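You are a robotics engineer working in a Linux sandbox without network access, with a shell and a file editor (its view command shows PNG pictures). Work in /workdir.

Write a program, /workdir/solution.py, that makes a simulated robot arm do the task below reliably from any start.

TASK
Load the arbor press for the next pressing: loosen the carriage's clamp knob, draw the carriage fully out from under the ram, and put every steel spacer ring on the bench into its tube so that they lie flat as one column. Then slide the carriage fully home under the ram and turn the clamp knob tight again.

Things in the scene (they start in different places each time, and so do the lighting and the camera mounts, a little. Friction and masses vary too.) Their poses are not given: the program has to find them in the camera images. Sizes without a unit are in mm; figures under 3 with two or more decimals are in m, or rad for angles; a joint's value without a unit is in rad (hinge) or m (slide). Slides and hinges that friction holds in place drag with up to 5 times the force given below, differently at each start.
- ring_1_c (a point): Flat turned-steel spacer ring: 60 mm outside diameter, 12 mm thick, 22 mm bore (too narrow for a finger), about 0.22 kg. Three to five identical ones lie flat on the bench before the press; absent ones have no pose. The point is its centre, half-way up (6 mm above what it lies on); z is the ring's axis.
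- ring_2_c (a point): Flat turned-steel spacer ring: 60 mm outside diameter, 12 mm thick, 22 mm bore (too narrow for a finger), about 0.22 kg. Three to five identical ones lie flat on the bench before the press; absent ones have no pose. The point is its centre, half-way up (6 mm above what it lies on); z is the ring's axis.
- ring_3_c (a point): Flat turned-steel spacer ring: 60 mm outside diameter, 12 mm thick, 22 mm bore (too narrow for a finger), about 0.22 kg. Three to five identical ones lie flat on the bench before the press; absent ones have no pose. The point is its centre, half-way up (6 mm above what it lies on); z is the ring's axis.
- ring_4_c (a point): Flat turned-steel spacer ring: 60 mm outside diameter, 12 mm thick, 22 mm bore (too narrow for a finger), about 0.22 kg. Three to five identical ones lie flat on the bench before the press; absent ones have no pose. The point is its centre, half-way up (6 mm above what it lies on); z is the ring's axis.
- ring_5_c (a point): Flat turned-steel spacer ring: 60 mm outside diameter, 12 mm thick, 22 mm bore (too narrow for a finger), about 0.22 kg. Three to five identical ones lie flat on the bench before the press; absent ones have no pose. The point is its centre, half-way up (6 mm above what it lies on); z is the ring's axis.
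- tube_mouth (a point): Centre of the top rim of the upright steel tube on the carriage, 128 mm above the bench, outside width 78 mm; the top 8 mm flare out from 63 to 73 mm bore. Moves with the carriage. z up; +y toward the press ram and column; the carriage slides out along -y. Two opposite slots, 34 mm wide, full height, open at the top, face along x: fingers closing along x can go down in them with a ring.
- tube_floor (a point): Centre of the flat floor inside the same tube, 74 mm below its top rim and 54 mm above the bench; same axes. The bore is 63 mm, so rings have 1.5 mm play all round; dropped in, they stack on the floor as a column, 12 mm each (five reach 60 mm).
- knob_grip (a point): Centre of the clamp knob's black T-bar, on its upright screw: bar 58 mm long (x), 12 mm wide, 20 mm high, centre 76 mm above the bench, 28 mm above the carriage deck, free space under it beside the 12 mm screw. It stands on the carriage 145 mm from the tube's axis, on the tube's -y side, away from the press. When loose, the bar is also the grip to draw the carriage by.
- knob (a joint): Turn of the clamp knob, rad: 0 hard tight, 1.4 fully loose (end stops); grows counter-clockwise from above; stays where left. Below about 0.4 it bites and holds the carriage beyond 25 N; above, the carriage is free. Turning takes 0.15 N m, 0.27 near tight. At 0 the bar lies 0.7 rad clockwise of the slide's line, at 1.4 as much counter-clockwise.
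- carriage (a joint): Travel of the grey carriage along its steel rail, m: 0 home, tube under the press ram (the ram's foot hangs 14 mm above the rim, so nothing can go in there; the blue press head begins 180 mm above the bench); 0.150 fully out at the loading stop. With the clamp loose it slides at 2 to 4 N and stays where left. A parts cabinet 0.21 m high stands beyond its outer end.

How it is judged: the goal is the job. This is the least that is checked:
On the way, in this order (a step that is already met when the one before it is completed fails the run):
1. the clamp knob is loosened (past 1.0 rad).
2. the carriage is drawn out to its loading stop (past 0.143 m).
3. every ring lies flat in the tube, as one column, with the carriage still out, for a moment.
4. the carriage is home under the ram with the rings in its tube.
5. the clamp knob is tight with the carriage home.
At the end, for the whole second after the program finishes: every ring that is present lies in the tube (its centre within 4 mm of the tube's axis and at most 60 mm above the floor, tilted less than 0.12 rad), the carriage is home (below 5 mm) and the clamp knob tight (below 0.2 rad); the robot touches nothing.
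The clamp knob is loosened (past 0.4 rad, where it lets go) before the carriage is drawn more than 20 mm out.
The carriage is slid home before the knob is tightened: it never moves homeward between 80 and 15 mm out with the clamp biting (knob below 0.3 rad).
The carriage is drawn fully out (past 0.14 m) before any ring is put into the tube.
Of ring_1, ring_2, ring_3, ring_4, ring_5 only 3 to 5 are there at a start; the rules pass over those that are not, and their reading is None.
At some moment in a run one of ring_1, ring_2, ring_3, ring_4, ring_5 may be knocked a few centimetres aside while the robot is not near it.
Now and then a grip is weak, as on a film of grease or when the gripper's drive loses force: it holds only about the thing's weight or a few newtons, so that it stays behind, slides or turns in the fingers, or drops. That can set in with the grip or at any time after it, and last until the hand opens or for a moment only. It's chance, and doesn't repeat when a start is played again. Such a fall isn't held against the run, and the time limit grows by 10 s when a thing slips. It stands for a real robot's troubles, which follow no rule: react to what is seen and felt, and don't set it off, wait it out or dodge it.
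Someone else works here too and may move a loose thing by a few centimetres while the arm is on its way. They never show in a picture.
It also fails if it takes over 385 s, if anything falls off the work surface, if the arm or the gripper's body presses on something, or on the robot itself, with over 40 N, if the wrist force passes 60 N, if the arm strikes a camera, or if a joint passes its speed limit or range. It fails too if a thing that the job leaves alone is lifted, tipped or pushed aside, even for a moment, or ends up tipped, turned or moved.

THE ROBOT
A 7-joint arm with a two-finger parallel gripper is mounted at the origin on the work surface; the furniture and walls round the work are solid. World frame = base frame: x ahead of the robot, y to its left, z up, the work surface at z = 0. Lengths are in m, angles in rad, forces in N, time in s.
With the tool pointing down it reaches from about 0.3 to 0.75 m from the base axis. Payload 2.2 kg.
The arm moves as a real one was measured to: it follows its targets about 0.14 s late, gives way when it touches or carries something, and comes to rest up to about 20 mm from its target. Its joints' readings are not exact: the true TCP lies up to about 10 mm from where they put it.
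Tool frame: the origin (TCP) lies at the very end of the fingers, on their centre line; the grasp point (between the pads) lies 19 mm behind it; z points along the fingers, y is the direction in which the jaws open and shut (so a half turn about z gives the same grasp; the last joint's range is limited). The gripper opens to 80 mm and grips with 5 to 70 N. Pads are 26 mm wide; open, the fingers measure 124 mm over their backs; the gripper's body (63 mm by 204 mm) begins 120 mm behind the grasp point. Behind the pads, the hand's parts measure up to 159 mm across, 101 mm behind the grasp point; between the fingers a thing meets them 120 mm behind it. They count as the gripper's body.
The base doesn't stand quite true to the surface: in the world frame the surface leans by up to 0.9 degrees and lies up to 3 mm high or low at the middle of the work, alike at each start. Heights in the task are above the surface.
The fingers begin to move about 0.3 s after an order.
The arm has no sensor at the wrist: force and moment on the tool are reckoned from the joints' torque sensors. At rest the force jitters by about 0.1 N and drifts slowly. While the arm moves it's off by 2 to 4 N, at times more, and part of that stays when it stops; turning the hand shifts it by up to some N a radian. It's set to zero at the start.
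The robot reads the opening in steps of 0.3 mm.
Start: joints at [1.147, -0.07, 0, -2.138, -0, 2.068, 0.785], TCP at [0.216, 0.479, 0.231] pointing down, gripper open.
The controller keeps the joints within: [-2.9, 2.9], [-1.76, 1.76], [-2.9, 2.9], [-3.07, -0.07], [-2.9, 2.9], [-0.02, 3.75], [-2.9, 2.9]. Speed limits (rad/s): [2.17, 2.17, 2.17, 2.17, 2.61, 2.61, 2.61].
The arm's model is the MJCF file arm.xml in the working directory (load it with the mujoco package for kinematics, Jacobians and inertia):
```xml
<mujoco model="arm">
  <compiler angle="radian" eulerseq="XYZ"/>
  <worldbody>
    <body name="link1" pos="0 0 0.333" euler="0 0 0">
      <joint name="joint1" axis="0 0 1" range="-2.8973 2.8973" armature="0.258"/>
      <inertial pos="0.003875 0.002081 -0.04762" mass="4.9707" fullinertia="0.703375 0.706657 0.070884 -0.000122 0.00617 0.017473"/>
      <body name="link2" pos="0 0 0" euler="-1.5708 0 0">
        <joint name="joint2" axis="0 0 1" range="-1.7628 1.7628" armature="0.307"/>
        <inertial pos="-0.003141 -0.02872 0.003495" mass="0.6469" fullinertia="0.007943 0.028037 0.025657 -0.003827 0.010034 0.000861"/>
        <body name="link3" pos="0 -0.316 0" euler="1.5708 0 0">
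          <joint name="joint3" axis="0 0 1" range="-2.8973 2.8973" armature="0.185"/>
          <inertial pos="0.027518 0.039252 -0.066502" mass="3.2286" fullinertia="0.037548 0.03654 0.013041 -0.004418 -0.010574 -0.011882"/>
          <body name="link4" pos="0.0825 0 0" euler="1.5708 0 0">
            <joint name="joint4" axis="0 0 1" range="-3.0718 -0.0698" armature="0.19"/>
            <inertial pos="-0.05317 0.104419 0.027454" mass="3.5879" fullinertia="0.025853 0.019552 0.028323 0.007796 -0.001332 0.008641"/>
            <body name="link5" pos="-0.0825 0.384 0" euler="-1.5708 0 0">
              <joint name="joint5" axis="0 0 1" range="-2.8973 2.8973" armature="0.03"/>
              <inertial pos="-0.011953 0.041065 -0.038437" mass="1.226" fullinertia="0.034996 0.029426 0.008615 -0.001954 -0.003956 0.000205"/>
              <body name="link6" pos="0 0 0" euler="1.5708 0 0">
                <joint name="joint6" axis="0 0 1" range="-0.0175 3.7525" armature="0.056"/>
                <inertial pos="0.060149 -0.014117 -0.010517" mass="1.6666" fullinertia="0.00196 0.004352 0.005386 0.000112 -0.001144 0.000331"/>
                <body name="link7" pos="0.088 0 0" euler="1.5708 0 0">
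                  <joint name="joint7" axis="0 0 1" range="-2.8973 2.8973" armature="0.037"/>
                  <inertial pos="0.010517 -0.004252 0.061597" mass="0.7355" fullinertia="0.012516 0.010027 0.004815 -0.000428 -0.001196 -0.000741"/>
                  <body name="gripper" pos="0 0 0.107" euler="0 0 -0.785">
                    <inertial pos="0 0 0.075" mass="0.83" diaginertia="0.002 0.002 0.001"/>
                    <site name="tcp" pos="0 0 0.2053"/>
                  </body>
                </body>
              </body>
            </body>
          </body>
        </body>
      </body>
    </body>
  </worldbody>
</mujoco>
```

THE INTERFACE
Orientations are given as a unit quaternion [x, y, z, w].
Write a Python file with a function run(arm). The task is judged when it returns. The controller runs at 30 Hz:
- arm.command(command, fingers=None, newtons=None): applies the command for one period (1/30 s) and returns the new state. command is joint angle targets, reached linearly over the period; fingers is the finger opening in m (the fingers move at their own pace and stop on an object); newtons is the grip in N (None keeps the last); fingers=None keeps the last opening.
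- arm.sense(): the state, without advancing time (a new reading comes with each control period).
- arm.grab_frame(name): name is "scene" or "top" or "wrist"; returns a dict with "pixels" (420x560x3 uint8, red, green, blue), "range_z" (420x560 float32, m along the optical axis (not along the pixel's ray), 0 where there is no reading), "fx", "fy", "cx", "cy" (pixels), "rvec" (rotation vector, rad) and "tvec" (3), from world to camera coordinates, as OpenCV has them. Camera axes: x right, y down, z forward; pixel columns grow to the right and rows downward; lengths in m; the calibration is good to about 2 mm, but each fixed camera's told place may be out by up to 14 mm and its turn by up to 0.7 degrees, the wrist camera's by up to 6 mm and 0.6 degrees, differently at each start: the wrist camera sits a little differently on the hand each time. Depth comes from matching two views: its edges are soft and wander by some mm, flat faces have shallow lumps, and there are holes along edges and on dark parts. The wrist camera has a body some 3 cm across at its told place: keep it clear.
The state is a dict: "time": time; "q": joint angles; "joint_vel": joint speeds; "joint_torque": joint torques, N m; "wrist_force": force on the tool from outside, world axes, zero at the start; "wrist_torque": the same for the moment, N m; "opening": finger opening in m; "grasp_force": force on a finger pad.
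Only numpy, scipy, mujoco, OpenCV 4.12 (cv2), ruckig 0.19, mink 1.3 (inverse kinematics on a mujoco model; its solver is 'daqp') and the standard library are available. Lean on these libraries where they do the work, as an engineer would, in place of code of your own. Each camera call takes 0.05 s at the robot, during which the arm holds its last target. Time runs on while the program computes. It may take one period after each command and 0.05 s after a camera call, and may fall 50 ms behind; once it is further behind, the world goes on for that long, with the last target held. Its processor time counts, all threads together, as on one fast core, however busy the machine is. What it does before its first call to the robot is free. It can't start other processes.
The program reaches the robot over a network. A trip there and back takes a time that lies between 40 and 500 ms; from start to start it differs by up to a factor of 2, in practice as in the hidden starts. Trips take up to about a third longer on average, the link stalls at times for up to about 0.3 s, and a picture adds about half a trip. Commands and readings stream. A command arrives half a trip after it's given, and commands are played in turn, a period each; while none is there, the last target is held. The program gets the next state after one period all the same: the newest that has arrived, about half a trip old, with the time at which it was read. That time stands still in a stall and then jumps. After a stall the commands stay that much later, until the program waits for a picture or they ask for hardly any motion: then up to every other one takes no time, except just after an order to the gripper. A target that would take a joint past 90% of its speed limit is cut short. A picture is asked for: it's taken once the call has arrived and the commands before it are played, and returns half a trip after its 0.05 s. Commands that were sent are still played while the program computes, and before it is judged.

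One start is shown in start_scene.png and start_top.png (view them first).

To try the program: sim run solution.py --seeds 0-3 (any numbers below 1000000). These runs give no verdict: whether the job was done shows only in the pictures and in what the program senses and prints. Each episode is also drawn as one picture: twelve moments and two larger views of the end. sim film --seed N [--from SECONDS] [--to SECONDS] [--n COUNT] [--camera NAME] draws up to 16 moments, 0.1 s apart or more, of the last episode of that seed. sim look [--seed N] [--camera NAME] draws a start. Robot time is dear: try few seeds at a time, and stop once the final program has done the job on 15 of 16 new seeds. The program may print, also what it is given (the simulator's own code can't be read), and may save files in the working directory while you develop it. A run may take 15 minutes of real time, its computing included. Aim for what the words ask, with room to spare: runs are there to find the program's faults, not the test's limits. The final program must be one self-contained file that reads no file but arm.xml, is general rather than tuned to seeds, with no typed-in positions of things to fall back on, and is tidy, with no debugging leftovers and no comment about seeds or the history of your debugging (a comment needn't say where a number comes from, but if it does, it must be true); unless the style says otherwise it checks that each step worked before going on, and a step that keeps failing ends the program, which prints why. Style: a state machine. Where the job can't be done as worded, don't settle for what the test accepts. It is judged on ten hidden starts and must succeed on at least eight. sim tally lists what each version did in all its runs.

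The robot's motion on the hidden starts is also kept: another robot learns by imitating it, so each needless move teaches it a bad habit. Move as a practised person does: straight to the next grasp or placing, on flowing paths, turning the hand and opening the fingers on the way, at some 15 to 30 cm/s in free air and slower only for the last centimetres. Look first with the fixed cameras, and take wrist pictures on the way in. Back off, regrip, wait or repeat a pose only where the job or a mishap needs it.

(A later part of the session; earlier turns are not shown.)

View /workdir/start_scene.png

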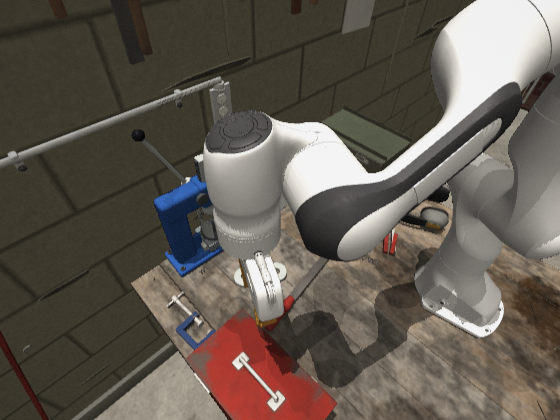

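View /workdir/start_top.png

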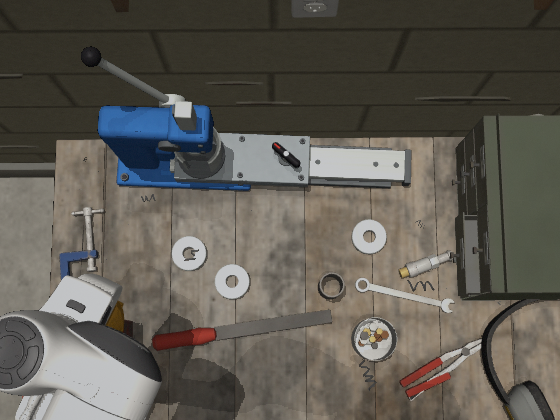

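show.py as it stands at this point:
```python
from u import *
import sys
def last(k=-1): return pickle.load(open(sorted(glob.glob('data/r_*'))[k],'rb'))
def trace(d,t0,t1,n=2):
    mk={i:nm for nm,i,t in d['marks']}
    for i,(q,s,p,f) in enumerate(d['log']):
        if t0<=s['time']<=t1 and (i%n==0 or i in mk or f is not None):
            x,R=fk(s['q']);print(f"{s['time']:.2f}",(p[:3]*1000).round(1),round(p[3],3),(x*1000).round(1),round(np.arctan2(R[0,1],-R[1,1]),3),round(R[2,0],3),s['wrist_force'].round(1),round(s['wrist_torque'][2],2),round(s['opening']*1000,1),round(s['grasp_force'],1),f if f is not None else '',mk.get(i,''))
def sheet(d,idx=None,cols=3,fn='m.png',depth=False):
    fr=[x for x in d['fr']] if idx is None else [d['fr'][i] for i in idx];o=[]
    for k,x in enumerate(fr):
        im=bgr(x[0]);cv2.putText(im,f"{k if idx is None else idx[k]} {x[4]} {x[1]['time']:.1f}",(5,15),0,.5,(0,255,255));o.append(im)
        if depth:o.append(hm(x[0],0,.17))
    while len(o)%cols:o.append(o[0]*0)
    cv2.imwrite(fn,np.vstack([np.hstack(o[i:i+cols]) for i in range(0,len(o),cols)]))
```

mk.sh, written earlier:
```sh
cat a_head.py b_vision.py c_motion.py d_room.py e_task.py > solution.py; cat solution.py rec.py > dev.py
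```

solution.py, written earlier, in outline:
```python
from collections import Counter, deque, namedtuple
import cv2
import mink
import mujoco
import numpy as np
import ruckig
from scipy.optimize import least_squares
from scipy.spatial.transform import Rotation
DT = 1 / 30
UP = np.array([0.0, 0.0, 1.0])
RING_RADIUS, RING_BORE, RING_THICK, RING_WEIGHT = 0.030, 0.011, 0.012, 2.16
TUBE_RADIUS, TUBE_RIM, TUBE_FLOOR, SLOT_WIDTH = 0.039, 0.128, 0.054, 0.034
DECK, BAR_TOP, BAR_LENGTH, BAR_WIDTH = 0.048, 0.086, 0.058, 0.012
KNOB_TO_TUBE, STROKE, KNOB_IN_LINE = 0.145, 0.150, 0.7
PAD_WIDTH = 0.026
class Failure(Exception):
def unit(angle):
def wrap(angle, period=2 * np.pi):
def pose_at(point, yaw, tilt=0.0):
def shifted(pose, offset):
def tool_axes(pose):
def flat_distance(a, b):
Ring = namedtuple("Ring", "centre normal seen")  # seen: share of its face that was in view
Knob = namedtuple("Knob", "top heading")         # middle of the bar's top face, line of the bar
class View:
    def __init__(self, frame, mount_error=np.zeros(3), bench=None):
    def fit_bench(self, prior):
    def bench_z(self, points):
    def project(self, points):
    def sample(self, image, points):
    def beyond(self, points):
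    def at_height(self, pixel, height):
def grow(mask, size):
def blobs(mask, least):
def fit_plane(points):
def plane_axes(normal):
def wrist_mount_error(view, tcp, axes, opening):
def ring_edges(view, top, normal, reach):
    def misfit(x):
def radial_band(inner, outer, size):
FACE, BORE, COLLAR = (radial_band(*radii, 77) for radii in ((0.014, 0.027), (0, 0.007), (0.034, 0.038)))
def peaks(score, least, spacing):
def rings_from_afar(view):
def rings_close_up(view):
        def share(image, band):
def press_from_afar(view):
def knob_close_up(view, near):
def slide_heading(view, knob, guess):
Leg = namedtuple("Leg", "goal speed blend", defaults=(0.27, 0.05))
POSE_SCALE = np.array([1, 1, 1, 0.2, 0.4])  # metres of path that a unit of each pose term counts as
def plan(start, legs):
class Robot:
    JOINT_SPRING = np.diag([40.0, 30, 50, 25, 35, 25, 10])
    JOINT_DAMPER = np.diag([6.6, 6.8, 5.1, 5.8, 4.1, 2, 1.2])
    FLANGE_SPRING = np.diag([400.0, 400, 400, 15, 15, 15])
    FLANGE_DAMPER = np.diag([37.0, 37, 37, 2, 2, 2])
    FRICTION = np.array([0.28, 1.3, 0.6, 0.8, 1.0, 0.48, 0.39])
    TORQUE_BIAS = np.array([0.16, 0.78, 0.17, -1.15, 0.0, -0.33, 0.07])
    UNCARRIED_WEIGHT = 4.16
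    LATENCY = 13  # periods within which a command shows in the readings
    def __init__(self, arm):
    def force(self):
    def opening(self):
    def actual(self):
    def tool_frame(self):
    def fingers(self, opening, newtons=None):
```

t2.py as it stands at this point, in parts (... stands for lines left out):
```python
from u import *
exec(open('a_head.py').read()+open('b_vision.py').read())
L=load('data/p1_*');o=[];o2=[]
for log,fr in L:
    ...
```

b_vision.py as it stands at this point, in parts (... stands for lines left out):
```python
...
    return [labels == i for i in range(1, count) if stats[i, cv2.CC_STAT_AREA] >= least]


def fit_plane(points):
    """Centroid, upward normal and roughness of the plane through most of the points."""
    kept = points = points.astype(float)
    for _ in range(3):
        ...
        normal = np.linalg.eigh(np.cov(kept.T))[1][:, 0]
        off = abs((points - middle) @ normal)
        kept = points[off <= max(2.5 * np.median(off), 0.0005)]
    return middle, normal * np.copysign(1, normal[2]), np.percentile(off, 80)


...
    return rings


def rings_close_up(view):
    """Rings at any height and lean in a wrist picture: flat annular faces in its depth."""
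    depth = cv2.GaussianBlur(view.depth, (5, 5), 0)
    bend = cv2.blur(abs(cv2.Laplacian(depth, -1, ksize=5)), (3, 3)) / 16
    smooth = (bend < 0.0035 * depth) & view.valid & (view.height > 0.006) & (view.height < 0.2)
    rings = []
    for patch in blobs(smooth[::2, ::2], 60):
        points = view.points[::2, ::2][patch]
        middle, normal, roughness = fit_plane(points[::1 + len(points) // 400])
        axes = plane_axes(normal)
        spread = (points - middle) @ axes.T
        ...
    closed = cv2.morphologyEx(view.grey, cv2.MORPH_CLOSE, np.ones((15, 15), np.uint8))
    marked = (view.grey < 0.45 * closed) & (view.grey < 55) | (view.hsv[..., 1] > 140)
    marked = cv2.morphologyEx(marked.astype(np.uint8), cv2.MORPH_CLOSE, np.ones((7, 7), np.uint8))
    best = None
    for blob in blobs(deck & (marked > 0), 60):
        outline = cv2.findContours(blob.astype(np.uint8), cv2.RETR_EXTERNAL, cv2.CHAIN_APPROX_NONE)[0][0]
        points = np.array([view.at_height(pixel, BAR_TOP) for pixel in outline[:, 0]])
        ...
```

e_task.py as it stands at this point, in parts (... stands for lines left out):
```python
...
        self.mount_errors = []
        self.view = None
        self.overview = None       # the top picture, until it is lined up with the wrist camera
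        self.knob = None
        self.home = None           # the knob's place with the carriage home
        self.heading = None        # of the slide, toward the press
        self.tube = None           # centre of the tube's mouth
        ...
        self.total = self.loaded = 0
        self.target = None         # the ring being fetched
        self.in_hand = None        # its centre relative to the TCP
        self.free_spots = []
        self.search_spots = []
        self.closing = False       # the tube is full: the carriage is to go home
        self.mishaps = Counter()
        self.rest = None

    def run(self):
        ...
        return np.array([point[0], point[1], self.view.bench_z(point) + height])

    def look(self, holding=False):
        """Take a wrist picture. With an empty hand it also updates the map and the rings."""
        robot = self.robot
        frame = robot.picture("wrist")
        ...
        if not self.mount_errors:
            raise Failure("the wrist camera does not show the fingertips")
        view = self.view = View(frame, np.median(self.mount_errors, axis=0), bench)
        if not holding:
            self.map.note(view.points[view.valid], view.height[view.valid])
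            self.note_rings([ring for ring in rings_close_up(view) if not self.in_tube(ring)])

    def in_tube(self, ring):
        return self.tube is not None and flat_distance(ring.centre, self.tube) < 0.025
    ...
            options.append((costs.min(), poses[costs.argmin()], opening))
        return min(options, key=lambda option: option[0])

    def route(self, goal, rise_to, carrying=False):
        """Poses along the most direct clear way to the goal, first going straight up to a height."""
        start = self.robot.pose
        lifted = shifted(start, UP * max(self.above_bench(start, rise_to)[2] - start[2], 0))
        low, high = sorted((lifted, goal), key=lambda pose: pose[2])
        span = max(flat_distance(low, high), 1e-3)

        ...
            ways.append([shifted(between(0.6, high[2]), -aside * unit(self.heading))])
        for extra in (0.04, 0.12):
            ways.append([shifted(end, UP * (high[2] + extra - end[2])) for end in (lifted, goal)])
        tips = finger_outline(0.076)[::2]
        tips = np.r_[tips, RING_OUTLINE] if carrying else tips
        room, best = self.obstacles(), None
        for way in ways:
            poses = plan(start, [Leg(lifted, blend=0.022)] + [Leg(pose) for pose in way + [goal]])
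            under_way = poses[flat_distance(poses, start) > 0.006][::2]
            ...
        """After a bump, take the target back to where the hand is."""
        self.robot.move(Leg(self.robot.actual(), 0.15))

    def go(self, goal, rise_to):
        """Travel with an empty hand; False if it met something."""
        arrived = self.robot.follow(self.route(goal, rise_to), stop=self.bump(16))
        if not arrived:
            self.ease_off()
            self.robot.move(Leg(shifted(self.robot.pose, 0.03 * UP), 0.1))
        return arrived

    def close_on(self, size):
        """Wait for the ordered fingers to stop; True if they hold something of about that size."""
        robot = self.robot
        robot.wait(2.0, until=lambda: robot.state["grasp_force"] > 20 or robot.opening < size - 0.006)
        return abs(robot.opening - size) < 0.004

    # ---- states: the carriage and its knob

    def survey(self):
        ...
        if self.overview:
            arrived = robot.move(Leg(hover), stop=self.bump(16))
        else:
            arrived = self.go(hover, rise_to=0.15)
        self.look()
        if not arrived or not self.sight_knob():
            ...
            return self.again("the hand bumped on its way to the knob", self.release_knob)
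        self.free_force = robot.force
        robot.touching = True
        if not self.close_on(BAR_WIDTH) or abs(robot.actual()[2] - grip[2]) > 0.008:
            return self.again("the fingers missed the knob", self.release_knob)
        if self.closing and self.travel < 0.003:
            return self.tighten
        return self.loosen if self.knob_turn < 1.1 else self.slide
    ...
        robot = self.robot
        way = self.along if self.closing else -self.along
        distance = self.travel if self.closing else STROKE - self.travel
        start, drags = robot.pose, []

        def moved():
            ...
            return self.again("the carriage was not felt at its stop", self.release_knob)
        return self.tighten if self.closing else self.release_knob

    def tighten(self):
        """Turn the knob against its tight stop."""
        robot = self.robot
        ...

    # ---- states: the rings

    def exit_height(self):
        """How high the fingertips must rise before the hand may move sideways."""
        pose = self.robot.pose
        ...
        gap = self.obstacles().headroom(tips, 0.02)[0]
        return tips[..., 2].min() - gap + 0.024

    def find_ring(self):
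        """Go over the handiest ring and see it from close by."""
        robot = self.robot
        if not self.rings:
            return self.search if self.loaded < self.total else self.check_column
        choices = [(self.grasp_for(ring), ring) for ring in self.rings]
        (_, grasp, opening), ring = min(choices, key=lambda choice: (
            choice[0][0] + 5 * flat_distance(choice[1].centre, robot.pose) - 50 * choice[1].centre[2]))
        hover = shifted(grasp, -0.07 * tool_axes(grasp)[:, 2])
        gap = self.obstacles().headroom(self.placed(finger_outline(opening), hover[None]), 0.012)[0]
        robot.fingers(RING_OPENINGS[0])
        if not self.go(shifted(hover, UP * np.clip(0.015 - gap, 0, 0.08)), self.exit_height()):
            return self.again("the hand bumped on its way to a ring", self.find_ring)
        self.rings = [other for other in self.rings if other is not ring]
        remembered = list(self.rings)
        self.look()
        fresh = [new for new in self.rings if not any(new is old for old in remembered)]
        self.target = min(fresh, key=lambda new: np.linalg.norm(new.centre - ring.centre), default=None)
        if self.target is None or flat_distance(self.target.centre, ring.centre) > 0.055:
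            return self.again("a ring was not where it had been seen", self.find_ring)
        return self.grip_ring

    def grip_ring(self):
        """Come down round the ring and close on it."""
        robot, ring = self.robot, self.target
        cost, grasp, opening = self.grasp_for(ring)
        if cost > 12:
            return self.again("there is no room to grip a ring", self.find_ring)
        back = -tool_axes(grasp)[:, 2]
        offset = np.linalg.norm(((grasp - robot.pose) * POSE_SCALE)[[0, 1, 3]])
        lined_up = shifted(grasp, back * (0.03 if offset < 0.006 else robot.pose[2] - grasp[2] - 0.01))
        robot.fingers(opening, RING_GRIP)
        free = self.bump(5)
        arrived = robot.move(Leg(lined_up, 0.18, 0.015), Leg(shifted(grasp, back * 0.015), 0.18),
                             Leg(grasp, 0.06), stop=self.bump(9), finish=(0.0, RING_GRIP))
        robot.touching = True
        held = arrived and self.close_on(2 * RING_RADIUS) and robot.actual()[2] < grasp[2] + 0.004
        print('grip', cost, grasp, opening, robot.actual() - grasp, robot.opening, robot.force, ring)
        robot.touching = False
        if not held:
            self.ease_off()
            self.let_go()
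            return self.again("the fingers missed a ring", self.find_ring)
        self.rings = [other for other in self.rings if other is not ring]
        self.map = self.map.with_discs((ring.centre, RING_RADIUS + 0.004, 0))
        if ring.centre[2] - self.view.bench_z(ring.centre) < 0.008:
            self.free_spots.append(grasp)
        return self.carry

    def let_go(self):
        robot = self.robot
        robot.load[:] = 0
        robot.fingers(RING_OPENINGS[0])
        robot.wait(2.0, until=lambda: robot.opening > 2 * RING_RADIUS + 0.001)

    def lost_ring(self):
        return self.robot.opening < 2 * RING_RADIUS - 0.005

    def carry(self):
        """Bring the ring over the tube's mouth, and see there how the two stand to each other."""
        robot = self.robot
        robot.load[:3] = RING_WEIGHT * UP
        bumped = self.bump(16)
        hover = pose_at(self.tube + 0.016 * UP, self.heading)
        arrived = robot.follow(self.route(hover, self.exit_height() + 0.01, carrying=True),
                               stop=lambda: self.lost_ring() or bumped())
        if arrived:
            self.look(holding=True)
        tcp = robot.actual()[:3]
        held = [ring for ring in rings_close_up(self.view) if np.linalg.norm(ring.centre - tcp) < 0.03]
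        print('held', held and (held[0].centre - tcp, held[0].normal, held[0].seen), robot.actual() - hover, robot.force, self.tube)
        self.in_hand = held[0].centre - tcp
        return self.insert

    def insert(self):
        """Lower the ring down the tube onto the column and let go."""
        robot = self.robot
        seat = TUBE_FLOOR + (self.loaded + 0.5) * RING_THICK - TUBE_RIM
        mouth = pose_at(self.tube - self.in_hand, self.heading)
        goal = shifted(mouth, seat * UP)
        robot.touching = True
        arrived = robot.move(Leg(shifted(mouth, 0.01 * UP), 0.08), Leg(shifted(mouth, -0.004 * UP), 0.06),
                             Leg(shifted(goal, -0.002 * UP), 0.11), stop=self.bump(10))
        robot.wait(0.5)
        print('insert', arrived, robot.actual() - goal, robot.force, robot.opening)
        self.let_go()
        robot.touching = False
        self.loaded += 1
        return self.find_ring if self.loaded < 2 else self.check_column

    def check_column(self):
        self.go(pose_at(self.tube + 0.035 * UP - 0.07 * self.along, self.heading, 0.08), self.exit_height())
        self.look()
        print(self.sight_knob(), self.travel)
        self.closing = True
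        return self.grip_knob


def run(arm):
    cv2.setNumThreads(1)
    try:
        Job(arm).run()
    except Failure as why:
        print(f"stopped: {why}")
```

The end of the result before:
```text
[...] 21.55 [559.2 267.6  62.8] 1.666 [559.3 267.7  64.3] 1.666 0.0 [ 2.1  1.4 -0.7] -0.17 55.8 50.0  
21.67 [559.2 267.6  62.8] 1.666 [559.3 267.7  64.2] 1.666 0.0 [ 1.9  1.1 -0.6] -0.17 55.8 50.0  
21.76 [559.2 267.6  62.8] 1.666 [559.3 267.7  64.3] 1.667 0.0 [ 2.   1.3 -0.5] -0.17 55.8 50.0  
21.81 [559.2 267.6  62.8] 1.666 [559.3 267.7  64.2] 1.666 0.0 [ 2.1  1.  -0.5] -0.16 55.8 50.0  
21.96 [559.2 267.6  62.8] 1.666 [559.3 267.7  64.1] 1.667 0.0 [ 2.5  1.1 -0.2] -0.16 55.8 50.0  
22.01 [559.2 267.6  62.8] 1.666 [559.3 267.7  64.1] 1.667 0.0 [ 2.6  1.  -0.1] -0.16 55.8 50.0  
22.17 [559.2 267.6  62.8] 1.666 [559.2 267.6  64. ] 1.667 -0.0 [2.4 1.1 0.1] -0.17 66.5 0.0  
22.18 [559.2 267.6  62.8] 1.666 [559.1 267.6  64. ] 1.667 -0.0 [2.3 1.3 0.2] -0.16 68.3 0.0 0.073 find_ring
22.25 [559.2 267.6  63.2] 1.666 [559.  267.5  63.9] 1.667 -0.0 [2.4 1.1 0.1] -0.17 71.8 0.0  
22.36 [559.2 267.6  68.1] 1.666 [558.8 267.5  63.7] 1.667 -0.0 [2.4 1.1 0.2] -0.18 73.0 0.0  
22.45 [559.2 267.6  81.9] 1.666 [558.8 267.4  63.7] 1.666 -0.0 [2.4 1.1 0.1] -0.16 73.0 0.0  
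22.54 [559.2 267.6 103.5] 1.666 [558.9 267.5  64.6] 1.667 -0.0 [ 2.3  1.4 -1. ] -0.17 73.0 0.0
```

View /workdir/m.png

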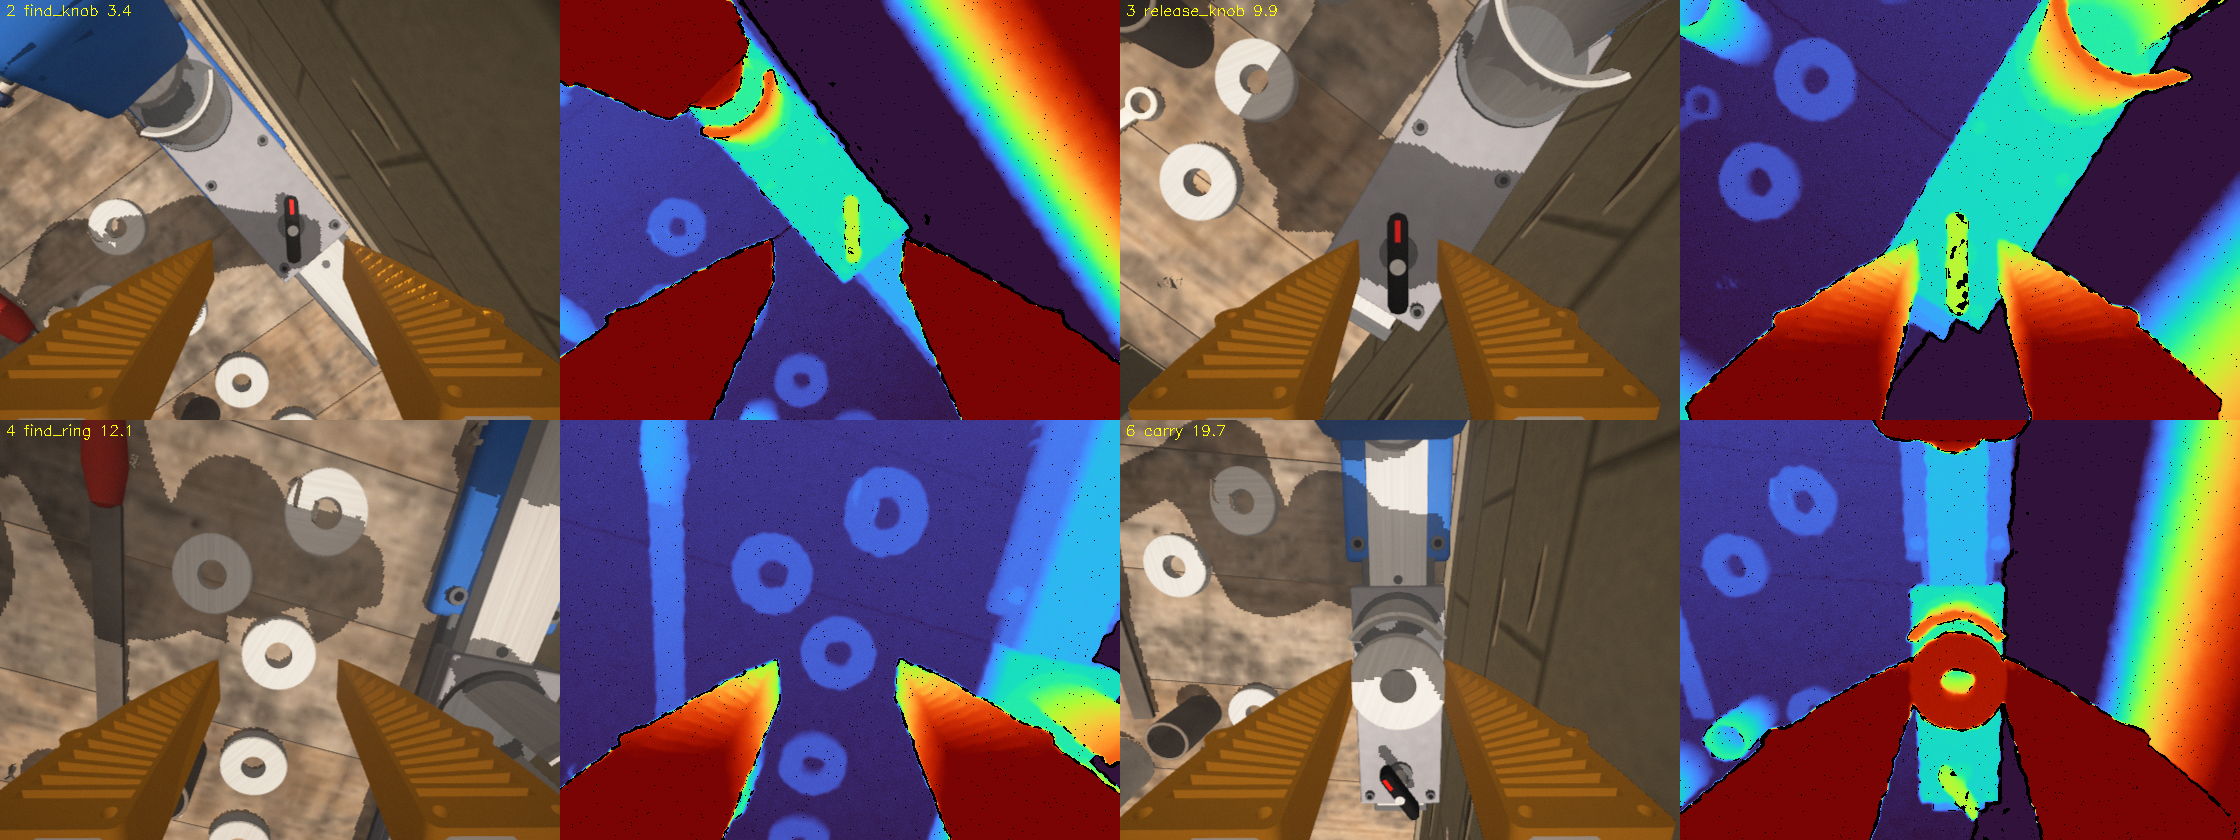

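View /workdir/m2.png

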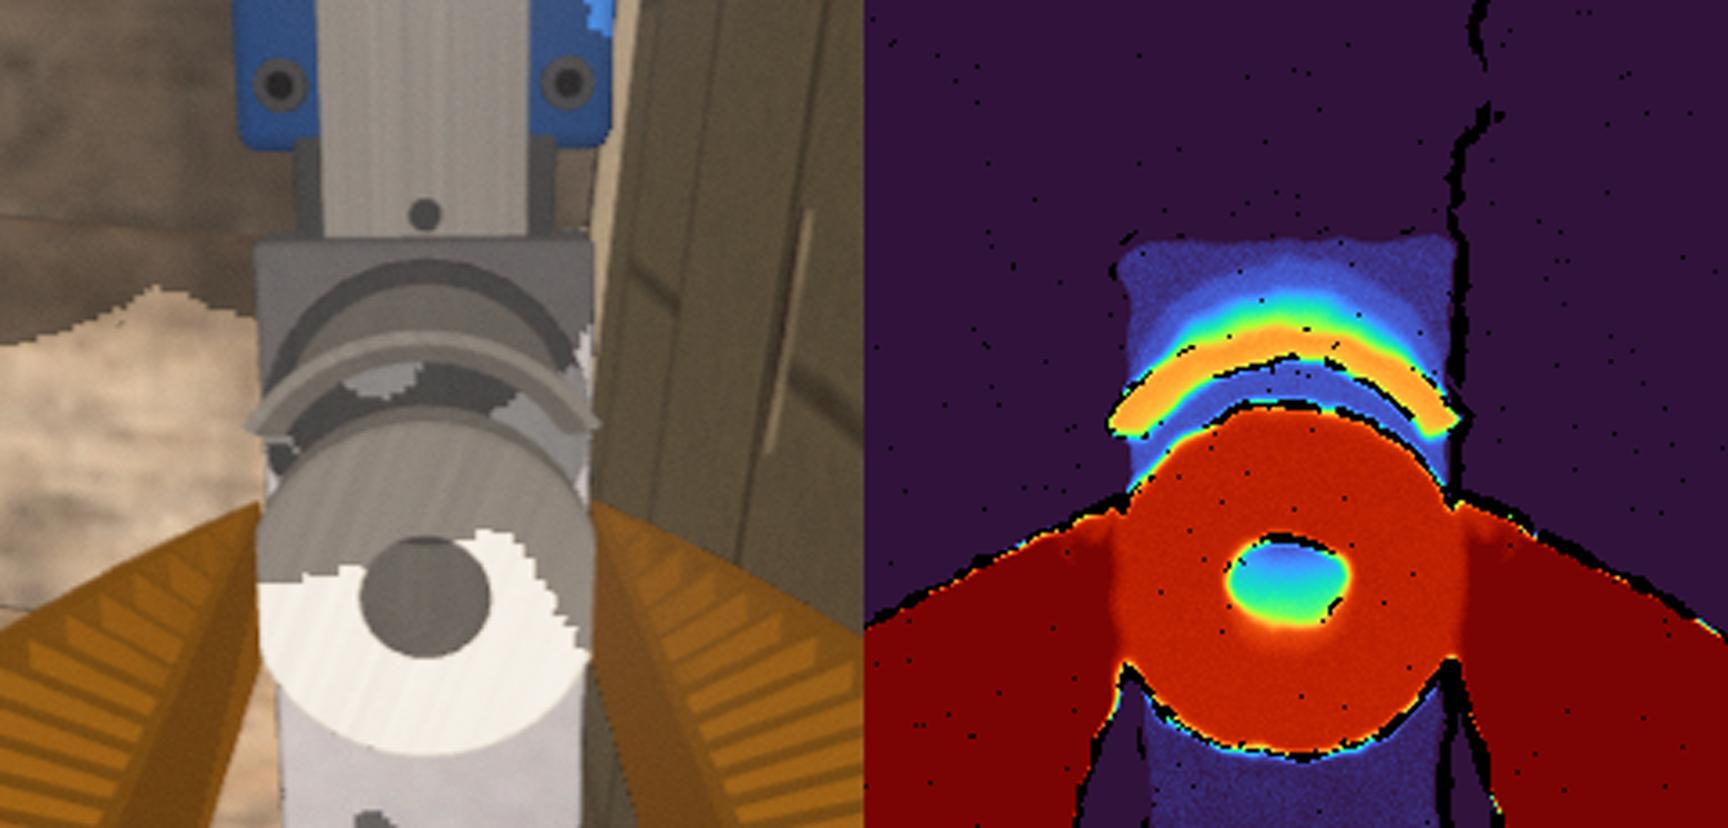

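```bash
cd /workdir; python - <<'E'
s=open('b_vision.py').read()
s=s.replace('''def fit_plane(points):
    """Centroid, upward normal and roughness of the plane through most of the points."""''','''def fit_plane(points, eye):
    """Centroid, normal (toward the eye) and roughness of the plane through most of the points."""''').replace("np.copysign(1, normal[2])","np.copysign(1, normal @ (eye - middle))").replace("len(points) // 400])","len(points) // 400], view.origin)")
s=s.rstrip('\n')+'''


def tube_close_up(view, near):
    """The centre of the tube's mouth from the part of its rim that shows past a held ring, or None."""
    level = cv2.erode((view.valid & (abs(view.points[..., 2] - near[2]) < 0.005)).astype(np.uint8), None)
    arcs = blobs((level > 0) & (flat_distance(view.points, near) < 0.1), 120)
    if not arcs:
        return None
    rim = view.points[max(arcs, key=np.sum)].astype(float)
    middle_radius = TUBE_RADIUS - 0.0025
    fit = least_squares(lambda centre: flat_distance(rim, centre) - middle_radius, near[:2],
                        loss="soft_l1", f_scale=0.001, x_scale=0.001)
    if np.std(fit.fun) > 0.0025:
        return None
    return np.append(fit.x, near[2])


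def column_close_up(view, tube):
    """How many rings lie flat in the tube, seen from above it; None if something is askew in it."""
    radius = flat_distance(view.points, tube)
    inside = view.valid & (radius > 0.014) & (radius < 0.026)
    if inside.sum() < 300:
        return None
    rings = (view.points[inside, 2] - tube[2] + TUBE_RIM - TUBE_FLOOR) / RING_THICK
    count = round(float(np.median(rings)))
    return count if 0 <= count <= 5 and np.mean(abs(rings - count) < 0.3) > 0.85 else None


'''
open('b_vision.py','w').write(s)

s=open('e_task.py').read()
s=s.replace('''        self.mishaps = Counter()
        self.rest = None
''','''        self.mishaps = Counter()
''').replace('''        self.free_spots = []
        self.search_spots = []
''','''        self.free_spots = []       # grasp poses on the bench whose ring has been taken
        self.search_spots = None   # where a missing ring is still to be looked for
''').replace('''        self.knob = None
''','''        self.top_offset = None     # from the top camera's frame to the wrist camera's
        self.knob = None
        self.rest = None           # where the hand that holds the knob would be free of strain
        self.free_force = None     # the force reading before the knob was gripped
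        self.drags = []            # the force it took to keep the carriage sliding
''')
s=s.replace('''TIP_BELOW''','''RING_HELD = 0.05           # the fingers flex: on a ring they read up to 5 mm less than its diameter
TIP_BELOW''',1)
a=s.index("    def close_on");b=s.index("    # ---- states: the carriage")
s=s[:a]+'''    def close_on(self, least, most):
        """Wait for the closing fingers to stop; True if they stop between the two openings."""
        robot = self.robot
        robot.wait(2.0, until=lambda: robot.state["grasp_force"] > 1 or robot.opening < least)
        robot.wait(0.2, until=self.grip_is_firm)
        return least < robot.opening < most

    def grip_is_firm(self):
        return self.robot.state["grasp_force"] > 25

'''+s[b:]
s=s.replace('''        if not self.close_on(BAR_WIDTH) or abs(robot.actual()[2] - grip[2]) > 0.008:
            return self.again("the fingers missed the knob", self.release_knob)
''','''        if not self.close_on(BAR_WIDTH - 0.005, BAR_WIDTH + 0.008) or robot.actual()[2] > grip[2] + 0.008:
            return self.again("the fingers missed the knob", self.release_knob)
''')
a=s.index("        start, drags = robot.pose, []");b=s.index("    def tighten")
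s=s[:a]+'''        start = robot.pose
        felt = False

        def moved():
            return (robot.actual() - start)[:3] @ way

        def finished():
            nonlocal felt
            drag = (self.free_force - robot.force) @ way
            robot.load[:3] = way * np.clip(0.7 * drag, 0, 22)  # makes up for the arm's give
            if 0.015 < moved() < distance - 0.012:
                self.drags.append(drag)
            felt = moved() > distance - 0.005 and drag > np.median(self.drags or 20) + 5
            return felt or moved() > distance + 0.006 or self.lost_bar() or np.linalg.norm(robot.force) > 38

        if robot.move(Leg(shifted(start, way * (distance - 0.005)), 0.15, 0.02),
                      Leg(shifted(start, way * (distance + 0.028)), 0.04), stop=finished):
            robot.wait(0.6, until=finished)
        reached = moved()
        robot.load[:3] = 0
        self.rest = shifted(start, way * reached)
        self.knob = self.knob._replace(top=self.knob.top + way * min(reached, distance))
        if not felt or reached > distance + 0.006 or self.lost_bar():
            self.rest = robot.actual()
            return self.again("the carriage was not felt at its stop", self.release_knob)
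        return self.tighten if self.closing else self.release_knob

'''+s[b:]
a=s.index("    def find_ring");b=s.index("def run(arm)")
s=s[:a]+'''    def find_ring(self):
        """Go over the handiest ring and see it from close by."""
        robot = self.robot
        if self.travel < STROKE - 0.005:
            return self.again("the carriage has left its loading stop", self.find_knob)
        if not self.rings:
            return self.search if self.loaded < self.total else self.check_column
        choices = [(self.grasp_for(ring), ring) for ring in self.rings]
        (_, grasp, opening), ring = min(choices, key=lambda choice: (
            choice[0][0] + 5 * flat_distance(choice[1].centre, robot.pose) - 50 * choice[1].centre[2]))
        hover = shifted(grasp, -0.07 * tool_axes(grasp)[:, 2])
        gap = self.obstacles().headroom(self.placed(finger_outline(opening), hover[None]), 0.012)[0]
        robot.fingers(RING_OPENINGS[0])
        if not self.go(shifted(hover, UP * np.clip(0.015 - gap, 0, 0.08))):
            return self.again("the hand bumped on its way to a ring", self.find_ring)
        self.forget(ring)
        self.target = min(self.look(), key=lambda new: np.linalg.norm(new.centre - ring.centre), default=None)
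        if self.target is None or flat_distance(self.target.centre, ring.centre) > 0.055:
            return self.again("a ring was not where it had been seen", self.find_ring)
        return self.grip_ring

    def forget(self, ring):
        self.rings = [other for other in self.rings if other is not ring]

    def grip_ring(self):
        """Come down round the ring and close on it."""
        robot, ring = self.robot, self.target
        cost, grasp, opening = self.grasp_for(ring)
        if cost > 16:
            return self.again("there is no room to grip a ring", self.find_ring)
        back = -tool_axes(grasp)[:, 2]
        height = (robot.pose - grasp)[:3] @ back
        aside = np.linalg.norm((robot.pose - shifted(grasp, back * height)) * POSE_SCALE)
        lined_up = shifted(grasp, back * (0.035 if aside < 0.008 else height - 0.01))
        robot.fingers(opening, RING_GRIP)
        arrived = robot.move(Leg(lined_up, 0.18, 0.05 if aside < 0.008 else 0.01),
                             Leg(shifted(grasp, back * 0.012), 0.18), Leg(grasp, 0.06),
                             stop=self.bump(9), finish=(0.0, RING_GRIP))
        robot.touching = True
        closed = arrived and self.close_on(RING_HELD, 2 * RING_RADIUS + 0.003)
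        if not closed or robot.actual()[2] > grasp[2] + 0.005 or not self.grip_is_firm():
            self.ease_off()
            self.let_go(opening)
            return self.again("the grip on a ring was not good", self.find_ring)
        robot.touching = False
        self.forget(ring)
        self.total, self.search_spots = max(self.total, self.loaded + 1), None
        self.map = self.map.with_discs((ring.centre, RING_RADIUS + 0.004, 0))
        if ring.centre[2] - self.view.bench_z(ring.centre) < 0.008:
            self.free_spots.append(grasp)
        return self.carry

    def let_go(self, opening=RING_OPENINGS[0]):
        robot = self.robot
        robot.load[:] = 0
        robot.fingers(opening)
        before = robot.opening
        if not robot.wait(1.5, until=lambda: robot.opening > min(max(before, RING_HELD) + 0.001, 0.062)):
            raise Failure("the fingers do not open")
        robot.touching = False

    def lost_ring(self):
        return self.robot.opening < RING_HELD

    def carry(self):
        """Bring the ring over the tube's mouth, and see there how the two stand to each other."""
        robot = self.robot
        robot.load[:3] = RING_WEIGHT * UP
        bumped = self.bump(16)
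        hover = pose_at(self.tube + 0.016 * UP, self.heading)
        arrived = robot.follow(self.route(hover, 0.01, carrying=True), stop=lambda: self.lost_ring() or bumped())
        if arrived:
            self.look(holding=True)
        if self.lost_ring():
            return self.again("a ring slipped out of the fingers", self.look_for_dropped)
        if not arrived:
            self.ease_off()
            return self.again("the hand bumped while carrying a ring", self.lay_down)
        tcp = robot.actual()[:3]
        held = next((ring for ring in rings_close_up(self.view, tcp) if flat_distance(ring.centre, tcp) < 0.02), None)
        if held is None or held.normal[2] < 0.97 or flat_distance(held.centre, tcp) > 0.004:
            return self.again("a ring sat askew in the fingers", self.lay_down)
        self.in_hand = held.centre - tcp
        mouth = tube_close_up(self.view, self.tube)
        print('DBG', self.in_hand * 1000, held.normal, (mouth - self.tube) * 1000 if mouth is not None else None)
        if mouth is None or flat_distance(mouth, self.tube) > 0.005:
            self.sight_knob()
            if mouth is None or flat_distance(mouth, self.tube) > 0.005 or self.travel < STROKE - 0.005:
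                self.tube_in_doubt = True
                return self.again("the tube was not under the ring", self.lay_down)
        self.tube = (self.tube + mouth) / 2
        return self.insert

    def insert(self):
        """Lower the ring down the tube onto the column and let go."""
        robot = self.robot
        hover = robot.pose
        mouth = pose_at(self.tube - self.in_hand, self.heading)
        seat = shifted(mouth, (TUBE_FLOOR + (self.loaded + 0.5) * RING_THICK - TUBE_RIM) * UP)
        bumped = self.bump(10)
        robot.touching = True
        if robot.move(Leg(shifted(mouth, 0.012 * UP), 0.08), Leg(shifted(mouth, -0.004 * UP), 0.07),
                      Leg(shifted(seat, -0.001 * UP), 0.12), stop=lambda: self.lost_ring() or bumped()):
            robot.wait(0.8, until=lambda: robot.actual()[2] < seat[2] + 0.004 or self.lost_ring())
        if self.lost_ring():
            self.let_go()
            return self.again("a ring slipped out of the fingers", self.check_column)
        if robot.actual()[2] > seat[2] + 0.004:
            robot.move(Leg(hover, 0.12))
            robot.touching = False
            self.tube_in_doubt = self.mishaps["a ring did not go down the tube"] > 0
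            return self.again("a ring did not go down the tube", self.lay_down if self.tube_in_doubt else self.carry)
        self.let_go()
        print('DBG seat', (robot.actual() - seat) * 1000, robot.force)
        self.loaded += 1
        self.mishaps.clear()
        print(f"{robot.state['time']:.1f} s: ring {self.loaded} placed")
        return self.find_ring

    def check_column(self):
        """Look into the tube from over the deck: count the rings, and see the knob."""
        robot = self.robot
        robot.fingers(RING_OPENINGS[0])
        if not self.go(pose_at(self.tube + 0.035 * UP - 0.07 * self.along, self.heading, 0.08)):
            return self.again("the hand bumped on its way to look into the tube", self.check_column)
        self.look()
        if not self.sight_knob():
            return self.again("the knob was not seen from over the deck", self.find_knob)
        self.tube_in_doubt = False
        count = column_close_up(self.view, self.tube)
        if count is None:
            return self.again("a ring stood askew in the tube", self.fish_out)
        self.loaded = count
        if self.rings or count < self.total or self.travel < STROKE - 0.005:
            return self.find_ring
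        self.closing = True
        self.mishaps.clear()
        return self.grip_knob

    # ---- states: after a mishap with a ring

    def look_for_dropped(self):
        """Open the hand and look down on the place where it lost the ring."""
        robot = self.robot
        robot.load[:] = 0
        robot.fingers(RING_OPENINGS[0])
        if flat_distance(robot.pose, self.tube) < 0.08:
            return self.check_column
        rise = max(self.above_bench(robot.pose, 0.12)[2] - robot.pose[2], 0)
        robot.move(Leg(shifted(robot.pose, rise * UP)))
        robot.wait(1.5, until=lambda: robot.opening > 0.06)
        self.look()
        return self.find_ring

    def search(self):
        """A ring is unaccounted for: look from above, in the tube, then over the bench spot by spot."""
        robot = self.robot
        self.add_distant_rings(rings_from_afar(View(robot.picture("top"))))
        if self.rings:
            return self.find_ring
        if self.search_spots is None:
            inward = unit(self.heading + np.pi / 2)
            self.search_spots = [
                pose_at(self.tube + 0.05 * UP + across * inward + along * self.along, self.heading + turn)
                for across, along, turn in ((0.09, -0.02, 0), (0.15, 0.1, 0.6), (0.26, 0.1, 0), (0.24, -0.05, 0),
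                                            (0.14, -0.13, -0.6), (0.03, -0.13, 0))]
            return self.check_column
        if not self.search_spots:
            raise Failure(f"{self.total - self.loaded} of the {self.total} rings cannot be found")
        self.go(self.search_spots.pop(0))
        self.look()
        return self.find_ring

    def lay_down(self):
        """Put the held ring on a clear spot of the bench, loosely gripped so that it swings flat."""
        robot = self.robot
        if not self.free_spots:
            raise Failure("there is no clear spot to put a ring down on")
        spots = np.array(self.free_spots)
        reach = np.r_[finger_outline(RING_OPENINGS[0]), RING_OUTLINE, 0.5 * RING_OUTLINE]
        blocked = sum(self.obstacles().headroom(self.placed(reach, spots), margin) < -0.004
                      for margin in (0.002, 0.008, 0.016))
        spot = spots[np.argmin(blocked + flat_distance(spots, self.tube))]
        robot.load[:3] = RING_WEIGHT * UP
        bumped = self.bump(16)
        if robot.follow(self.route(shifted(spot, 0.07 * UP), 0.035, carrying=True), stop=bumped):
            robot.fingers(0.0, 12)
            robot.touching = True
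            robot.move(Leg(shifted(spot, 0.03 * UP), 0.15), Leg(spot, 0.05), stop=self.bump(9))
            robot.wait(0.2)
        self.ease_off()
        self.let_go()
        robot.move(Leg(shifted(robot.pose, 0.08 * UP)))
        self.look()
        return self.check_column if self.tube_in_doubt else self.find_ring

    def fish_out(self):
        """Take a ring that stands askew in the tube, through the slots."""
        robot, view = self.robot, self.view
        inside = view.valid & (flat_distance(view.points, self.tube) < 0.028)
        top = np.percentile(view.points[inside, 2], 97) if inside.any() else self.tube[2]
        column = self.tube[2] + TUBE_FLOOR + self.loaded * RING_THICK - TUBE_RIM
        low = np.percentile(view.points[inside, 2], 15) if inside.any() else column
        centre = max((top + max(low, column)) / 2, top - RING_RADIUS) - RING_THICK / 2
        grasp = pose_at([*self.tube[:2], max(centre - 0.005, column + 0.003)], self.heading)
        over = pose_at([*self.tube[:2], max(top, self.tube[2]) + 0.02], self.heading)
        robot.fingers(0.079, RING_GRIP)
        robot.touching = True
        arrived = robot.move(Leg(over, 0.2, 0.008), Leg(grasp, 0.07), stop=self.bump(9), finish=(0.0, RING_GRIP))
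        if not (arrived and self.close_on(RING_THICK - 0.005, 0.07)):
            self.ease_off()
            self.let_go()
            return self.check_column
        self.tube_in_doubt = True
        return self.lay_down


'''+s[b:]
s=s.replace('''        self.closing = False ''','''        self.tube_in_doubt = False
        self.closing = False ''')
s=s.replace('''With an empty hand it also updates the map and the rings."""''','''With an empty hand, update the map and return the rings seen."""''')
s=s.replace('''        if not holding:
            self.map.note(view.points[view.valid], view.height[view.valid])
            self.note_rings([ring for ring in rings_close_up(view) if not self.in_tube(ring)])
''','''        if holding:
            return []
        self.map.note(view.points[view.valid], view.height[view.valid])
        found = [ring for ring in rings_close_up(view) if not self.in_tube(ring)]
        self.note_rings(found)
        return found
''')
# exit height is part of route
a=s.index("    def exit_height");b=s.index("    def find_ring");s=s[:a]+s[b:]
s=s.replace('''    def route(self, goal, rise_to, carrying=False):
        """Poses along the most direct clear way to the goal, first going straight up to a height."""
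        start = self.robot.pose
        lifted = shifted(start, UP * max(self.above_bench(start, rise_to)[2] - start[2], 0))
''','''    def route(self, goal, spare=0.0, carrying=False):
        """Poses along the most direct clear way to the goal, first rising out from among things."""
        start, room = self.robot.pose, self.obstacles()
        tips = finger_outline(0.076)
        tips = np.r_[tips, RING_OUTLINE] if carrying else tips
        sunk = -room.headroom(self.placed(tips[tips[:, 2] > -0.005], start[None]), 0.02)[0]
        if flat_distance(start, goal) < 0.006:
            sunk = goal[2] - start[2] - 0.024 - spare
        lifted = shifted(start, UP * np.clip(sunk + 0.024 + spare, 0, 0.2))
''').replace('''        tips = finger_outline(0.076)[::2]
        tips = np.r_[tips, RING_OUTLINE] if carrying else tips
        room, best = self.obstacles(), None
''','''        best = None
''').replace("def go(self, goal, rise_to)","def go(self, goal)").replace("self.route(goal, rise_to)","self.route(goal)").replace("self.go(hover, rise_to=0.15)","self.go(hover)")
open('e_task.py','w').write(s)
s=open('b_vision.py').read()
s=s.replace('''def rings_close_up(view):
    """Rings at any height and lean in a wrist picture: flat annular faces in its depth."""''','''def rings_close_up(view, near=None):
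    """Rings at any height and lean in a wrist picture (or a part of it): flat annular faces in its depth."""''').replace('''(view.height < 0.2)
''','''(view.height < 0.2)
    if near is not None:
        smooth &= (flat_distance(view.points, near) < 0.05) & (abs(view.points[..., 2] - near[2]) < 0.04)
''')
open('b_vision.py','w').write(s)
E
sh mk.sh; python -c "
from show import *
from solution import *
d=last();f,s,_,_,_,tube,me=d['fr'][6];v=View(f,np.median(me,0));print(tube_close_up(v,tube)-tube,tube_close_up(v,tube+[0,-.02,0])-tube)
H=d['map'];cv2.imwrite('m.png',cv2.resize(cv2.applyColorMap(np.clip(H[::-1,::-1]/.35*255,0,255).astype('u1'),cv2.COLORMAP_TURBO),None,fx=2.5,fy=2.5,interpolation=0))
r,c=np.nonzero(H>.17);P=np.c_[r*.002,c*.002-.4];P=P[(P[:,0]<.65)&(P[:,0]>.4)]
a=(P-tube[:2])@unit(d['heading'])[:2];print('head front from tube out',a[a>0].min(),'cabinet',a[a<0].max() if (a<0).any() else None)
"
```

View /workdir/m.png

```text
[-0.001   0.0004  0.    ] [-0.001   0.0004  0.    ]
head front from tube out 0.11552156136586995 cabinet -0.3313521602620613
```

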